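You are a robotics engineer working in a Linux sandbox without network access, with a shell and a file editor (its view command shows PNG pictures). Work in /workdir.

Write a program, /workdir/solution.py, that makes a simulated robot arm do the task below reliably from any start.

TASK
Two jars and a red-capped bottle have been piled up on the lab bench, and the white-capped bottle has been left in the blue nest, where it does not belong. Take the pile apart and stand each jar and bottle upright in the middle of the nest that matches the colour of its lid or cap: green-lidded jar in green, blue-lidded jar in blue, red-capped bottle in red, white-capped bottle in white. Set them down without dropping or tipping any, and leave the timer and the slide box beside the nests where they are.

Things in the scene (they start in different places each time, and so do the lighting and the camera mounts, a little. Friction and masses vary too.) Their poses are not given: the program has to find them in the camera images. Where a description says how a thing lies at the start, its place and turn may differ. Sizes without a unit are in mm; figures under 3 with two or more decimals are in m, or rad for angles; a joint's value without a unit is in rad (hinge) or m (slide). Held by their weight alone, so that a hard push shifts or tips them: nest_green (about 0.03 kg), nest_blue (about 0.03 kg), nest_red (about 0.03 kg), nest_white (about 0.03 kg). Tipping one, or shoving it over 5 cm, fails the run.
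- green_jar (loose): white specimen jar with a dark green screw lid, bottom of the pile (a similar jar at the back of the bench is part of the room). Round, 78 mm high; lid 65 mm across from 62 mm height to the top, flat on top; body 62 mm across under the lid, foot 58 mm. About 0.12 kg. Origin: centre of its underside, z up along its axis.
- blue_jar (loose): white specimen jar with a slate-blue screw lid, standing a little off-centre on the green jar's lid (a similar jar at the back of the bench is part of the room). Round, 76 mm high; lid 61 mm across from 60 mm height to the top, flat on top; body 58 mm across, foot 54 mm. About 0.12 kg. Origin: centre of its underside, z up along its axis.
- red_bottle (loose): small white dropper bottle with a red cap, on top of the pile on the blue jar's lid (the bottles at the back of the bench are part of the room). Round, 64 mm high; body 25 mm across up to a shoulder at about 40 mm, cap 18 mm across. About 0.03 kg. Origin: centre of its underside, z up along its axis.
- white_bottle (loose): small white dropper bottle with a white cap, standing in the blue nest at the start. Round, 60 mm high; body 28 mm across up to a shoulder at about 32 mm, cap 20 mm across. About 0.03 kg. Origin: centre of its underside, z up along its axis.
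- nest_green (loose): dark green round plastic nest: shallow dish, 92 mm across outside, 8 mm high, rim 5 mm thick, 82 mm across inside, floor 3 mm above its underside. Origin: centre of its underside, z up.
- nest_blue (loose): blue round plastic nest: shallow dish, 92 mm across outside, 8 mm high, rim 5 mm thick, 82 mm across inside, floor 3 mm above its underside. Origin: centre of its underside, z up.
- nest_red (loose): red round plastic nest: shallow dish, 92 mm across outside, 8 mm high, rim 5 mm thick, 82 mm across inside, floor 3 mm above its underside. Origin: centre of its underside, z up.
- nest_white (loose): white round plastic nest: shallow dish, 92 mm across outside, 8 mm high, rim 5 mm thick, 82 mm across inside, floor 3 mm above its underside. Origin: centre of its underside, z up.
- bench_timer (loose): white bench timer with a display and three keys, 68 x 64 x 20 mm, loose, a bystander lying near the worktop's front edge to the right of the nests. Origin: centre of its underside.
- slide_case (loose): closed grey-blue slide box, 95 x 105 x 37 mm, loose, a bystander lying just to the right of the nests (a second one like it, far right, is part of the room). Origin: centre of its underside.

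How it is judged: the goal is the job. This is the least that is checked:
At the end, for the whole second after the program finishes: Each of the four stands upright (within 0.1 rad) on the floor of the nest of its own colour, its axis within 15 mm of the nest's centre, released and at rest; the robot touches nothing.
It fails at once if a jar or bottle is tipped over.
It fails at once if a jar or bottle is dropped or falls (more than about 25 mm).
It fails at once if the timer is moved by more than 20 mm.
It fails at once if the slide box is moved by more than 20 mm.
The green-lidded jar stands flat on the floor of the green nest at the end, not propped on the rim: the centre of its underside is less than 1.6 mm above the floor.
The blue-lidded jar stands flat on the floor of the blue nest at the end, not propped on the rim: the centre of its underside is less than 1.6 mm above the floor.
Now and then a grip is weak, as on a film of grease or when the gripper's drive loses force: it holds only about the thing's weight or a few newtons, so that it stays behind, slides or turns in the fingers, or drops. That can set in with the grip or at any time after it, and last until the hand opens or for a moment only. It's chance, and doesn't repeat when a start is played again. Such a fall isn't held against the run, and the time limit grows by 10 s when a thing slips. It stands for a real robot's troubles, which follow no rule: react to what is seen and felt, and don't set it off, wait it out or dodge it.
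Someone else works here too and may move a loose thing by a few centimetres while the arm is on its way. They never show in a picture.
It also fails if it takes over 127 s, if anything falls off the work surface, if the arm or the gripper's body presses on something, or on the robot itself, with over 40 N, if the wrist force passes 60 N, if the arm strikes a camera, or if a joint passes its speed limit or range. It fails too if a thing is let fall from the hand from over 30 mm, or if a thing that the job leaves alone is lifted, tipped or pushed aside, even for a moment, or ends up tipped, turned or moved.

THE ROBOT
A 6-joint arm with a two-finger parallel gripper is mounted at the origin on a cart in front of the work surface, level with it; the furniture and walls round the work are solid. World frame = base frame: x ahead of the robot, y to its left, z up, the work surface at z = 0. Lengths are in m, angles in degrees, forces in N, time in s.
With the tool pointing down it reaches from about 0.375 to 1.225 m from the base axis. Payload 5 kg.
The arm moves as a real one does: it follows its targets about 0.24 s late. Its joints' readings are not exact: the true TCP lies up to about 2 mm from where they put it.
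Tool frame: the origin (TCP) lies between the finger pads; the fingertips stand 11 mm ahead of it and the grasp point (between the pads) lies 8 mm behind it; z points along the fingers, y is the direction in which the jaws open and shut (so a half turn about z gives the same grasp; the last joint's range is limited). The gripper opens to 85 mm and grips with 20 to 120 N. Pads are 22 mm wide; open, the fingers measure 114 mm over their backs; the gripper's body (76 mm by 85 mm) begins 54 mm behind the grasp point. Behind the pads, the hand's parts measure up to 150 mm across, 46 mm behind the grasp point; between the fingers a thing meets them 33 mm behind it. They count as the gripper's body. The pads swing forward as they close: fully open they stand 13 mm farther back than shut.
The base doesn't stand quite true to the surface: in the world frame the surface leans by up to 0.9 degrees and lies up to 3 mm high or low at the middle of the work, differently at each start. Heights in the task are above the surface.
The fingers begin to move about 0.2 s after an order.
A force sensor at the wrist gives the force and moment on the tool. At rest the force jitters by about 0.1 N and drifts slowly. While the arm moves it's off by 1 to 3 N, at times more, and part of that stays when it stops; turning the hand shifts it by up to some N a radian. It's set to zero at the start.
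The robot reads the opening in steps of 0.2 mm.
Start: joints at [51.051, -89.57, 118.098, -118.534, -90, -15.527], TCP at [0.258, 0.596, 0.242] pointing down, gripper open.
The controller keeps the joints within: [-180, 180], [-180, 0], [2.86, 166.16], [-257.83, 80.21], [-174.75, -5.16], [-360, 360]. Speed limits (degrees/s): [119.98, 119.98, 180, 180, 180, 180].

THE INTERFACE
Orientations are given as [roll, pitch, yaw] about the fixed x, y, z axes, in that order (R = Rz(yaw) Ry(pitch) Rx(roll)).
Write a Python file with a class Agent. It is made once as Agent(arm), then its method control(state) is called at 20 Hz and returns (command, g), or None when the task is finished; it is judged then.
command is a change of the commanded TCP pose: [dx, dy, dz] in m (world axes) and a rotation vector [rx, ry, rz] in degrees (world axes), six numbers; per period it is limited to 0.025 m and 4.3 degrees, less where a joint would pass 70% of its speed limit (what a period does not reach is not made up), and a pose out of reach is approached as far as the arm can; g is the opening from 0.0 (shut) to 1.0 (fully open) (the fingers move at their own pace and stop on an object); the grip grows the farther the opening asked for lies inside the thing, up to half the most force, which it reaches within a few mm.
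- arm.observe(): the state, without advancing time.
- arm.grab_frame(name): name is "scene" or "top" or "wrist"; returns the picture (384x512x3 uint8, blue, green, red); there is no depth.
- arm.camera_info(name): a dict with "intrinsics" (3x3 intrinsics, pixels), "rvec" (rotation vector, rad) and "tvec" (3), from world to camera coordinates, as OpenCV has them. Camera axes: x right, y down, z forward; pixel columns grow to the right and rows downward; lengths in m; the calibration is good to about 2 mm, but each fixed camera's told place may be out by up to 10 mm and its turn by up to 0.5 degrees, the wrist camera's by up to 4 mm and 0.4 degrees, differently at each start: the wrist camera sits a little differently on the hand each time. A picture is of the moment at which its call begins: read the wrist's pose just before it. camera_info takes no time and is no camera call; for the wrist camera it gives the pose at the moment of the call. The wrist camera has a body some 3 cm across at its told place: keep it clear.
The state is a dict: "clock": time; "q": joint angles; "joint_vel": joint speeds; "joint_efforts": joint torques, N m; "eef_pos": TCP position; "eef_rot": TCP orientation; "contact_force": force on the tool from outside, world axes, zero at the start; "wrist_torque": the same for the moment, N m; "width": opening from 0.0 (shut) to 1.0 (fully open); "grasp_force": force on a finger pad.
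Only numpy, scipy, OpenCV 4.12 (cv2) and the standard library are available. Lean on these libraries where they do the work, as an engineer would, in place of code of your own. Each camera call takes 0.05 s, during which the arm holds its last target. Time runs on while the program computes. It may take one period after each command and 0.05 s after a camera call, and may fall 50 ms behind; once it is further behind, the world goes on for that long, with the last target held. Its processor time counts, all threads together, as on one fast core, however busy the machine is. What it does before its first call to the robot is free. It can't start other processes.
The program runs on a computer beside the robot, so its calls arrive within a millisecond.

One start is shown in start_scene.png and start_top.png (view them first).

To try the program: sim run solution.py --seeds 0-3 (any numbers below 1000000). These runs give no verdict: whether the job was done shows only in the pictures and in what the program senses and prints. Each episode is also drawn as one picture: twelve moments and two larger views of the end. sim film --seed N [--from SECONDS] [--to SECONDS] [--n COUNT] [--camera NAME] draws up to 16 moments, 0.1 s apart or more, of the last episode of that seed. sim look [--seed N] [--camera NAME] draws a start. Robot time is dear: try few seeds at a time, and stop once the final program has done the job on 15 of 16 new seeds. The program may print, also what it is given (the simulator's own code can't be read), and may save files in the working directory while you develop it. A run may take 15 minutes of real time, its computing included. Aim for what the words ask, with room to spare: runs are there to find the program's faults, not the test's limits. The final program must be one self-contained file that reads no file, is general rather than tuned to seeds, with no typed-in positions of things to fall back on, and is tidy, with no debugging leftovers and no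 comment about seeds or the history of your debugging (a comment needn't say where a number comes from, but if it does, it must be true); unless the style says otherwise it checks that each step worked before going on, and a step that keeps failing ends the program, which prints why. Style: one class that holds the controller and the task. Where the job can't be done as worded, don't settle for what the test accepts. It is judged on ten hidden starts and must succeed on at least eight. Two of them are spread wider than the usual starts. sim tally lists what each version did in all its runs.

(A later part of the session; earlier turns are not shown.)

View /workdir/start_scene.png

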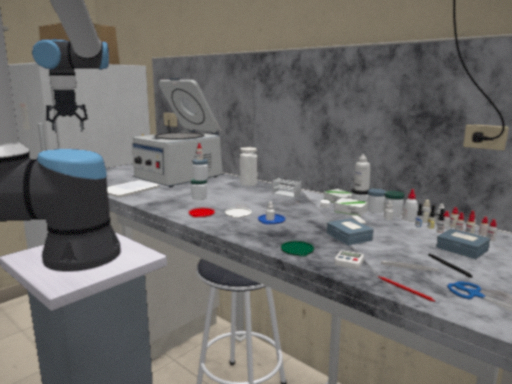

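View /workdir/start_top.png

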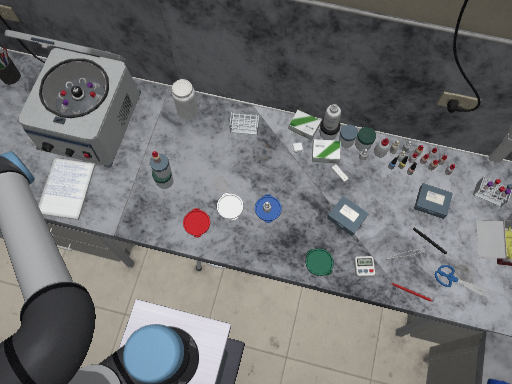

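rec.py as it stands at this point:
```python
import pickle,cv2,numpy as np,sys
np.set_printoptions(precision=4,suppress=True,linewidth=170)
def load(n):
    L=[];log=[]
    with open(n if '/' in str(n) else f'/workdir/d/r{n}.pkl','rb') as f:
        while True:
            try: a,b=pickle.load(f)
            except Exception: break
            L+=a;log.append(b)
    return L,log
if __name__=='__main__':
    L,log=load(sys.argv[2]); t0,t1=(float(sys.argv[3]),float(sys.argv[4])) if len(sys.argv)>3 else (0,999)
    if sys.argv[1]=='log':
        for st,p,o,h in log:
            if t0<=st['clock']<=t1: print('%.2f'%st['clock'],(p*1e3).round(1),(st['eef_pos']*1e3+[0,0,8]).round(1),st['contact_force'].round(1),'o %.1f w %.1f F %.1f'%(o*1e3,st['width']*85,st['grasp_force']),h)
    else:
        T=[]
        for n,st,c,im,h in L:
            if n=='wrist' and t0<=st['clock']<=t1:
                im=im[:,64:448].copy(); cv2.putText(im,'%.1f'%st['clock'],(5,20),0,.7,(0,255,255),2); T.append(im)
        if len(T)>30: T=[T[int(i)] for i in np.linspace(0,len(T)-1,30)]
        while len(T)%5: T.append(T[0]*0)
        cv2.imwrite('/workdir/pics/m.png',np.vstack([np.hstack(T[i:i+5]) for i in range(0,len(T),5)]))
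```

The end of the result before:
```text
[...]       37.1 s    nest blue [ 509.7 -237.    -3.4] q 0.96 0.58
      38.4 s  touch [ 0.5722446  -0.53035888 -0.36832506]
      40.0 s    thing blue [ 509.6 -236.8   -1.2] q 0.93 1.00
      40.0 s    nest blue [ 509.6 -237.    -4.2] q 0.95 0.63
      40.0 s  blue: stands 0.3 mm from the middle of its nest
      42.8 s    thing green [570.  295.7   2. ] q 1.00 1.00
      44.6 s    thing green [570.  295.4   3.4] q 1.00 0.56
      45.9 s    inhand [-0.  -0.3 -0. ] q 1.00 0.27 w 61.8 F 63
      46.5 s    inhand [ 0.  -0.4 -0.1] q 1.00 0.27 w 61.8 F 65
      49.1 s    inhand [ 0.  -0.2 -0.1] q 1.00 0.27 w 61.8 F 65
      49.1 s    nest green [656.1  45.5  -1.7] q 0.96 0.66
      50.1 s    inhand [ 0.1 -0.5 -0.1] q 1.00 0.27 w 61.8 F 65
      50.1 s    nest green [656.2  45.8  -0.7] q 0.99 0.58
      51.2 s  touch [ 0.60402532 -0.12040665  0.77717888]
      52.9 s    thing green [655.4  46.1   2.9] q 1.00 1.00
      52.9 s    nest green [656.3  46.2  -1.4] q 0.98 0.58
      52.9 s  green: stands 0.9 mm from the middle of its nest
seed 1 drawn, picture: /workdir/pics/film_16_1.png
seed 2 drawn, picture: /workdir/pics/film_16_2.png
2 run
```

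View /workdir/pics/film_16_1.png

```bash
cd /workdir; python3 rec.py img 21712; python3 rec.py log 21712 5 7; echo; python3 rec.py log 21712 11 12.6;echo;  python3 rec.py log 21712 42.3 44.3; echo; python3 rec.py log 21712 48.2 50
```

View /workdir/pics/m.png

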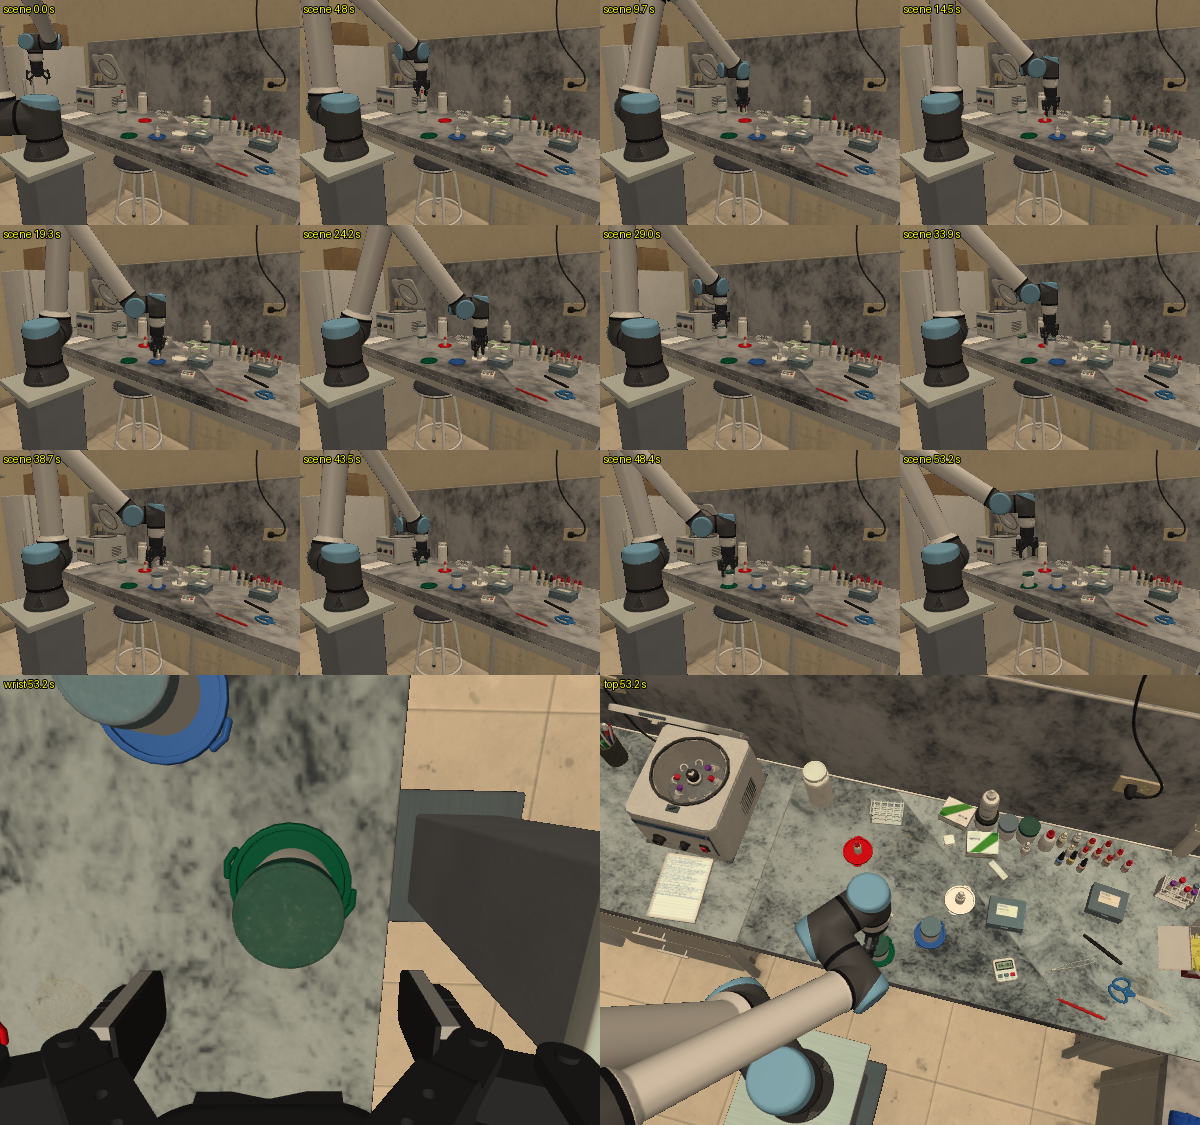

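```text
5.00 [598.  144.6 184.7] [598.  144.6 185.3] [-2.9  2.3  0.2] o 60.0 w 60.1 F 0.0 None
5.05 [598.  144.6 184.7] [598.  144.6 185.1] [-2.9  2.5  0.2] o 33.0 w 60.1 F 0.0 None
5.15 [598.  144.6 184.7] [598.  144.7 184.9] [-2.7  2.5  0.3] o 33.0 w 60.1 F 0.0 None
5.20 [598.  144.6 184.7] [598.  144.6 184.9] [-2.8  2.6  0.2] o 33.0 w 60.1 F 0.0 None
5.25 [598.  144.6 184.7] [598.  144.6 184.8] [-2.9  2.5  0.2] o 33.0 w 60.1 F 0.0 None
5.30 [598.  144.6 184.7] [598.  144.6 184.8] [-2.7  2.5  0.2] o 31.5 w 60.1 F 0.0 None
5.35 [598.  144.6 184.7] [598.  144.6 184.8] [-2.7  2.5  0. ] o 30.0 w 54.1 F 0.0 None
5.40 [598.  144.6 184.7] [598.  144.6 184.8] [-2.8  2.5  0.2] o 28.5 w 46.8 F 0.0 None
5.45 [598.  144.6 184.7] [598.  144.6 184.7] [-2.8  2.5  0.1] o 27.0 w 39.5 F 0.0 None
5.50 [598.  144.6 184.7] [598.  144.6 184.8] [-2.7  2.5  0.2] o 25.5 w 33.5 F 0.0 None
5.55 [598.  144.6 184.7] [598.  144.6 184.8] [-2.8  2.5  0.3] o 24.0 w 31.5 F 0.0 None
5.60 [598.  144.6 184.7] [598.  144.6 184.8] [-2.8  2.6  0.3] o 22.5 w 30.1 F 0.0 None
5.65 [598.  144.6 184.7] [598.  144.6 184.8] [-2.9  2.5  0.2] o 21.0 w 28.6 F 0.0 None
5.70 [598.  144.6 184.7] [598.  144.6 184.7] [-2.7  2.5  0.2] o 19.5 w 27.1 F 0.0 None
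5.75 [598.  144.6 184.7] [598.  144.6 184.7] [-2.7  2.6  0.2] o 18.0 w 25.5 F 0.0 None
5.80 [598.  144.6 184.7] [598.  144.6 184.7] [-2.9  2.5  0.7] o 16.5 w 24.0 F 1.9 None
5.85 [598.  144.6 184.7] [598.1 144.6 184.9] [-2.9  2.6  1.8] o 15.0 w 23.0 F 25.2 None
5.90 [598.  144.6 184.7] [598.2 144.6 185. ] [-3.1  2.6  3.2] o 13.5 w 22.1 F 54.2 None
5.95 [598.  144.6 184.7] [598.2 144.6 185. ] [-3.3  2.7  3.5] o 12.0 w 22.0 F 58.5 None
6.00 [598.  144.6 184.7] [598.2 144.6 185. ] [-3.4  2.5  3.6] o 10.5 w 22.0 F 58.5 None
6.05 [598.  144.6 184.7] [598.2 144.6 185. ] [-3.2  2.8  3.5] o 10.5 w 22.0 F 58.5 None
6.10 [598.  144.6 184.7] [598.2 144.6 185. ] [-3.3  2.6  3.7] o 10.5 w 22.0 F 58.5 None
6.15 [598.  144.6 184.7] [598.2 144.6 185. ] [-3.2  2.6  3.6] o 10.5 w 22.0 F 58.5 None
6.20 [598.  144.6 184.7] [598.2 144.6 185. ] [-3.2  2.7  3.6] o 10.5 w 22.0 F 58.5 None
6.25 [598.  144.6 184.7] [598.2 144.6 185. ] [-3.2  2.7  3.6] o 10.5 w 22.0 F 58.5 None
6.30 [598.  144.6 184.7] [598.2 144.6 185. ] [-3.2  2.6  3.5] o 10.5 w 22.0 F 58.5 None
6.35 [598.  144.6 185.3] [598.2 144.6 185. ] [-3.2  2.5  3.4] o 10.5 w 22.0 F 58.5 red
6.45 [598.  144.6 186.6] [598.2 144.6 185. ] [-3.2  2.6  3.5] o 10.5 w 22.0 F 58.5 red
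6.50 [598.  144.6 188.5] [598.2 144.6 185. ] [-3.   2.6  2.6] o 10.5 w 22.0 F 58.6 red
6.55 [598.  144.6 190.7] [598.1 144.6 185.1] [-2.7  2.7 -0.3] o 10.5 w 22.0 F 58.7 red
6.60 [598.  144.6 192.9] [598.  144.6 185.4] [-2.7  2.7 -0.6] o 10.5 w 22.0 F 58.7 red
6.65 [598.  144.6 194.9] [597.9 144.6 186.2] [-2.8  2.5 -0.5] o 10.5 w 22.0 F 58.7 red
6.70 [598.  144.6 196.2] [597.9 144.6 187.3] [-3.1  2.1 -0.4] o 10.5 w 22.0 F 58.7 red
6.75 [598.  144.6 196.7] [597.9 144.6 188.8] [-2.7  2.5 -0.4] o 10.5 w 22.0 F 58.7 red
6.80 [598.  144.6 196.7] [598.  144.6 190.4] [-2.9  2.7 -0.9] o 10.5 w 22.0 F 58.7 red
6.85 [598.  144.6 196.7] [598.  144.6 191.9] [-2.8  2.7 -0.5] o 10.5 w 22.0 F 58.7 red
6.90 [598.  144.6 196.7] [598.  144.6 193.2] [-2.8  2.5 -0.5] o 10.5 w 22.0 F 58.7 red
6.95 [598.  144.6 197.4] [598.  144.6 194.3] [-2.9  2.7 -0.3] o 10.5 w 22.0 F 58.7 red

11.00 [699.6  35.5  37.1] [699.5  35.5  40.6] [-2.8  2.3 -0.2] o 10.5 w 22.0 F 58.7 red
11.05 [699.6  35.5  36.5] [699.5  35.5  40. ] [-2.9  2.6 -0.1] o 10.5 w 22.0 F 58.7 red
11.10 [699.6  35.5  35.9] [699.5  35.5  39.3] [-2.8  2.5 -0.1] o 10.5 w 22.0 F 58.7 red
11.15 [699.6  35.5  35.3] [699.5  35.5  38.7] [-2.7  2.5 -0.5] o 10.5 w 22.0 F 58.7 red
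11.20 [699.6  35.5  34.7] [699.5  35.5  38.1] [-2.7  2.5 -0.1] o 10.5 w 22.0 F 58.7 red
11.25 [699.6  35.5  34.1] [699.5  35.5  37.5] [-2.7  2.5 -0.1] o 10.5 w 22.0 F 58.7 red
11.30 [699.6  35.5  33.5] [699.5  35.5  36.9] [-2.9  2.6 -0.3] o 10.5 w 22.0 F 58.7 red
11.35 [699.6  35.5  32.9] [699.5  35.5  36.3] [-2.6  2.6 -0.3] o 10.5 w 22.0 F 58.7 red
11.40 [699.6  35.5  32.3] [699.5  35.5  35.7] [-2.6  2.4 -0.3] o 10.5 w 22.0 F 58.7 red
11.45 [699.6  35.5  31.7] [699.5  35.5  35.1] [-2.6  2.4 -0.3] o 10.5 w 22.0 F 58.7 red
11.50 [699.6  35.5  31.1] [699.5  35.5  34.4] [-2.8  2.4 -0.2] o 10.5 w 22.0 F 58.7 red
11.55 [699.6  35.5  34.3] [699.6  35.5  34. ] [-5.8  2.9 12.9] o 10.5 w 22.0 F 60.2 red
11.60 [699.6  35.5  34.3] [700.   35.4  33.8] [-7.5  3.4 20.4] o 19.0 w 22.0 F 61.1 None
11.65 [699.6  35.5  34.3] [700.3  35.4  33.8] [-7.2  3.3 19.1] o 20.5 w 22.0 F 61.0 None
11.70 [699.6  35.5  34.3] [700.3  35.4  33.9] [-4.3  2.9 12. ] o 22.0 w 22.0 F 60.1 None
11.75 [699.6  35.5  34.3] [700.3  35.4  34. ] [-1.1  2.8  5.7] o 23.5 w 22.0 F 59.4 None
11.80 [699.6  35.5  34.3] [700.1  35.4  34.1] [-1.8  2.3  3.5] o 25.0 w 22.0 F 59.2 None
11.85 [699.6  35.5  34.3] [700.   35.4  34.1] [-2.2  2.3  2.5] o 26.5 w 22.0 F 59.0 None
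11.90 [699.6  35.5  34.3] [699.8  35.5  34.1] [-2.4  2.5  1.5] o 28.0 w 22.0 F 58.9 None
11.95 [699.6  35.5  34.3] [699.7  35.5  34.1] [-2.6  2.3  0.6] o 60.0 w 22.1 F 53.2 None
12.00 [699.6  35.5  34.3] [699.6  35.5  34.1] [-2.6  2.2 -0.5] o 60.0 w 23.5 F 13.2 None
12.05 [699.6  35.5  34.3] [699.6  35.5  34.1] [-2.8  2.3  0.1] o 60.0 w 24.8 F 0.0 None
12.10 [699.6  35.5  34.3] [699.6  35.5  34.2] [-2.7  2.5  0. ] o 60.0 w 26.4 F 0.0 None
12.15 [699.6  35.5  34.3] [699.6  35.5  34.2] [-2.8  2.4 -0. ] o 60.0 w 27.9 F 0.0 None
12.20 [699.6  35.5  34.3] [699.5  35.5  34.2] [-2.7  2.5 -0. ] o 60.0 w 33.9 F 0.0 None
12.25 [699.6  35.5  34.3] [699.6  35.5  34.2] [-2.7  2.5  0.2] o 60.0 w 41.2 F 0.0 None
12.30 [699.6  35.5  34.3] [699.6  35.5  34.3] [-2.7  2.6  0.2] o 60.0 w 48.5 F 0.0 None
12.35 [699.6  35.5  35.7] [699.6  35.5  34.2] [-2.7  2.3  0.2] o 60.0 w 56.0 F 0.0 None
12.40 [699.6  35.6  39.5] [699.6  35.5  34.3] [-2.7  2.3  0.2] o 60.0 w 59.9 F 0.0 None
12.45 [699.6  35.6  45.3] [699.5  35.5  34.3] [-2.6  2.3  0. ] o 60.0 w 59.9 F 0.0 None
12.50 [699.7  35.7  52.6] [699.5  35.5  34.8] [-2.8  2.5 -0.2] o 60.0 w 60.1 F 0.0 None
12.55 [699.7  35.8  60.8] [699.4  35.6  36.1] [-2.6  2.5 -0.3] o 60.0 w 60.1 F 0.0 None
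12.60 [699.8  35.8  69.6] [699.4  35.6  38.5] [-2.9  2.7 -0.6] o 60.0 w 60.1 F 0.0 None

42.30 [591.7 145.1  53.2] [591.7 145.1  53.6] [-2.7  2.4  0.3] o 73.0 w 84.9 F 0.0 None
42.40 [591.7 145.1  53.2] [591.7 145.1  53.4] [-2.9  2.4  0.4] o 73.0 w 84.9 F 0.0 None
42.45 [591.7 145.1  53.2] [591.7 145.1  53.3] [-2.9  2.4  0.5] o 73.0 w 84.9 F 0.0 None
42.50 [591.7 145.1  53.2] [591.7 145.1  53.3] [-2.7  2.4  0.3] o 73.0 w 84.9 F 0.0 None
42.55 [591.7 145.1  53.2] [591.7 145.1  53.3] [-2.7  2.5  0.3] o 71.5 w 84.9 F 0.0 None
42.60 [591.7 145.1  53.2] [591.7 145.1  53.2] [-2.9  2.5  0.2] o 70.0 w 79.5 F 0.0 None
42.65 [591.7 145.1  53.2] [591.7 145.1  53.2] [-2.9  2.3  0.2] o 68.5 w 73.7 F 0.0 None
42.70 [591.7 145.1  53.2] [591.7 145.1  53.2] [-2.7  2.5  0.3] o 67.0 w 73.0 F 0.0 None
42.75 [591.7 145.1  53.2] [591.7 145.1  53.2] [-2.8  2.4  0.3] o 65.5 w 73.0 F 0.0 None
42.80 [591.7 145.1  53.2] [591.7 145.1  53.2] [-2.7  2.4  0.3] o 64.0 w 71.5 F 0.0 None
42.85 [591.7 145.1  53.2] [591.7 145.1  53.2] [-2.9  2.3  0.4] o 62.5 w 70.1 F 0.0 None
42.90 [591.7 145.1  53.2] [591.7 145.1  53.2] [-2.8  2.5  0.3] o 61.0 w 68.6 F 0.0 None
42.95 [591.7 145.1  53.2] [591.7 145.1  53.2] [-2.9  2.5  0.3] o 59.5 w 67.1 F 0.0 None
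43.00 [591.7 145.1  53.2] [591.7 145.1  53.2] [-2.8  2.4  0.3] o 58.0 w 65.5 F 0.0 None
43.05 [591.7 145.1  53.2] [591.7 145.1  53.2] [-2.9  2.3  0.3] o 56.5 w 64.0 F 0.0 None
43.10 [591.7 145.1  53.2] [591.9 145.1  53.4] [-3.6  2.5  4.7] o 55.0 w 62.8 F 15.8 None
43.15 [591.7 145.1  53.2] [592.2 145.1  53.6] [-4.4  2.6  8. ] o 53.5 w 62.0 F 52.5 None
43.20 [591.7 145.1  53.2] [592.2 145.1  53.7] [-4.3  2.7  9. ] o 52.0 w 61.8 F 62.9 None
43.25 [591.7 145.1  53.2] [592.2 145.1  53.7] [-4.3  2.7  9. ] o 50.5 w 61.8 F 62.9 None
43.30 [591.7 145.1  53.2] [592.2 145.1  53.7] [-1.8  2.7  5.3] o 50.5 w 61.8 F 64.2 None
43.35 [591.7 145.1  53.2] [592.2 145.1  53.7] [-2.5  2.6  6.1] o 50.5 w 61.8 F 64.3 None
43.40 [591.7 145.1  53.2] [592.1 145.1  53.5] [-2.3  2.4  3. ] o 50.5 w 62.3 F 33.6 None
43.45 [591.7 145.1  53.2] [592.  145.1  53.5] [-2.   2.6  2.5] o 50.5 w 62.5 F 30.0 None
43.50 [591.7 145.1  53.2] [592.  145.1  53.4] [-2.1  2.5  2.8] o 50.5 w 62.5 F 29.5 None
43.55 [591.7 145.1  53.2] [592.  145.1  53.5] [-2.1  2.6  2.7] o 50.5 w 62.5 F 29.4 None
43.60 [591.7 145.1  53.7] [592.  145.1  53.4] [-2.1  2.5  2.8] o 50.5 w 62.5 F 29.4 green
43.70 [591.7 145.1  55.1] [592.  145.1  53.4] [-2.1  2.5  2.8] o 50.5 w 62.5 F 29.4 green
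43.75 [591.7 145.1  57. ] [592.  145.1  53.5] [-2.1  2.5  1.9] o 50.5 w 62.5 F 29.3 green
43.80 [591.7 145.1  59.2] [591.8 145.1  53.6] [-2.6  2.4 -0.3] o 50.5 w 62.5 F 29.1 green
43.85 [591.7 145.1  61.4] [591.7 145.1  53.9] [-2.4  2.6 -0.4] o 50.5 w 62.5 F 28.1 green
43.90 [591.7 145.1  63.3] [591.7 145.1  54.7] [-2.7  2.2 -0.7] o 50.5 w 62.5 F 26.0 green
43.95 [591.7 145.1  64.7] [591.6 145.1  55.8] [-2.4  2.3 -0.5] o 50.5 w 62.5 F 23.0 green
44.00 [591.7 145.1  65.2] [591.6 145.1  57.2] [-3.   2.3 -1.2] o 50.5 w 62.5 F 22.5 green
44.05 [591.7 145.1  65.2] [591.6 145.1  58.8] [-3.   2.5 -1. ] o 50.5 w 62.5 F 22.5 green
44.10 [591.7 145.1  65.2] [591.6 145.1  60.3] [-2.9  2.2 -1.1] o 50.5 w 62.3 F 25.8 green
44.15 [591.7 145.1  65.2] [591.7 145.1  61.6] [-2.7  2.6 -1.1] o 50.5 w 62.3 F 28.8 green
44.20 [591.7 145.1  66.2] [591.7 145.1  62.6] [-2.6  2.4 -1. ] o 50.5 w 62.3 F 29.3 green
44.30 [591.7 145.1  68.8] [591.7 145.1  63.9] [-2.9  2.5 -1.3] o 50.5 w 62.3 F 29.4 green

48.20 [ 407.2 -110.9   71.2] [ 406.6 -109.7   73.5] [-2.3  2.4 -1.4] o 50.5 w 62.3 F 29.4 green
48.25 [ 407.2 -110.8   70.7] [ 406.8 -110.1   72.8] [-2.9  2.3 -1.1] o 50.5 w 62.3 F 29.4 green
48.35 [ 407.2 -110.7   69.5] [ 407.  -110.5   71.9] [-2.8  2.4 -1.1] o 50.5 w 62.3 F 29.4 green
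48.40 [ 407.1 -110.6   67.9] [ 407.  -110.6   71.6] [-2.7  2.6 -0.9] o 50.5 w 62.3 F 29.4 green
48.45 [ 407.1 -110.5   66.3] [ 407.1 -110.6   71.3] [-2.9  2.4 -0.8] o 50.5 w 62.3 F 29.4 green
48.50 [ 407.1 -110.4   65.1] [ 407.1 -110.7   70.7] [-2.7  2.6 -0.7] o 50.5 w 62.3 F 29.4 green
48.55 [ 407.  -110.3   64.6] [ 407.1 -110.6   70. ] [-2.7  2.3 -0.9] o 50.5 w 62.3 F 29.4 green
48.60 [ 407.  -110.3   64. ] [ 407.1 -110.6   69. ] [-2.8  2.3 -0.8] o 50.5 w 62.3 F 29.4 green
48.65 [ 407.  -110.3   63.4] [ 407.1 -110.5   68. ] [-3.   2.3 -1.1] o 50.5 w 62.3 F 29.4 green
48.70 [ 407.  -110.3   62.8] [ 407.  -110.4   67.1] [-2.8  2.4 -1.1] o 50.5 w 62.3 F 29.4 green
48.75 [ 407.  -110.3   62.2] [ 407.  -110.4   66.2] [-2.6  2.5 -1. ] o 50.5 w 62.3 F 29.4 green
48.80 [ 407.  -110.3   61.6] [ 407.  -110.4   65.4] [-2.6  2.4 -1.1] o 50.5 w 62.3 F 29.4 green
48.85 [ 407.  -110.3   61. ] [ 407.  -110.3   64.6] [-2.7  2.3 -0.8] o 50.5 w 62.3 F 29.4 green
48.90 [ 407.  -110.3   60.4] [ 407.  -110.3   63.9] [-2.7  2.4 -0.8] o 50.5 w 62.3 F 29.4 green
48.95 [ 407.  -110.3   59.8] [ 407.  -110.3   63.2] [-2.9  2.4 -0.9] o 50.5 w 62.3 F 29.4 green
49.00 [ 407.  -110.3   59.2] [ 407.  -110.3   62.6] [-2.6  2.4 -0.8] o 50.5 w 62.3 F 29.4 green
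49.05 [ 407.  -110.3   58.6] [ 407.  -110.3   62. ] [-2.6  2.4 -0.8] o 50.5 w 62.3 F 29.4 green
49.10 [ 407.  -110.3   61.7] [ 407.  -110.3   61.4] [-3.7  2.3  2.5] o 50.5 w 62.3 F 29.7 green
49.15 [ 407.  -110.3   61.7] [ 407.1 -110.4   60.9] [-3.4  2.2  3.4] o 59.3 w 62.3 F 29.9 None
49.20 [ 407.  -110.3   61.7] [ 407.1 -110.4   60.6] [-3.5  2.3  3.1] o 60.8 w 62.3 F 30.2 None
49.25 [ 407.  -110.3   61.7] [ 407.1 -110.4   60.6] [-2.7  2.2  0.8] o 62.3 w 62.3 F 30.0 None
49.30 [ 407.  -110.3   61.7] [ 407.  -110.3   60.7] [-2.8  2.3 -0.9] o 63.8 w 62.3 F 29.9 None
49.35 [ 407.  -110.3   61.7] [ 407.  -110.3   60.9] [-2.9  2.3 -1. ] o 65.3 w 62.3 F 29.9 None
49.40 [ 407.  -110.3   61.7] [ 407.  -110.3   61.1] [-2.7  2.4 -1. ] o 66.8 w 61.6 F 65.3 None
49.45 [ 407.  -110.3   61.7] [ 407.  -110.3   61.2] [-2.8  2.3 -1. ] o 68.3 w 61.6 F 65.3 None
49.50 [ 407.  -110.3   61.7] [ 407.  -110.3   61.3] [-2.8  2.4 -1. ] o 85.0 w 62.3 F 25.0 None
49.55 [ 407.  -110.3   61.7] [ 407.  -110.3   61.4] [-3.4  2.3 -0.1] o 85.0 w 63.8 F 0.4 None
49.60 [ 407.  -110.3   61.7] [ 407.  -110.3   61.5] [-2.8  2.5  0.2] o 85.0 w 65.2 F 0.0 None
49.65 [ 407.  -110.3   61.7] [ 407.  -110.3   61.6] [-2.8  2.4  0.2] o 85.0 w 66.7 F 0.0 None
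49.70 [ 407.  -110.3   61.7] [ 407.1 -110.3   61.6] [-2.8  2.2  0.3] o 85.0 w 68.2 F 0.0 None
49.75 [ 407.  -110.3   61.7] [ 407.1 -110.3   61.6] [-2.7  2.3  0.3] o 85.0 w 74.0 F 0.0 None
49.80 [ 407.  -110.3   61.7] [ 407.  -110.3   61.6] [-2.7  2.4  0.3] o 85.0 w 80.5 F 0.0 None
49.85 [ 407.  -110.3   61.7] [ 407.  -110.3   61.6] [-2.8  2.3  0.4] o 85.0 w 84.8 F 0.0 None
49.90 [ 407.1 -110.3   63.1] [ 407.  -110.3   61.7] [-2.9  2.3  0.5] o 85.0 w 84.9 F 0.0 None
49.95 [ 407.1 -110.3   66.9] [ 407.  -110.3   61.7] [-2.8  2.3  0.3] o 85.0 w 84.9 F 0.0 None
50.00 [ 407.1 -110.4   72.6] [ 407.  -110.3   61.8] [-2.7  2.4  0.2] o 85.0 w 84.9 F 0.0 None
```

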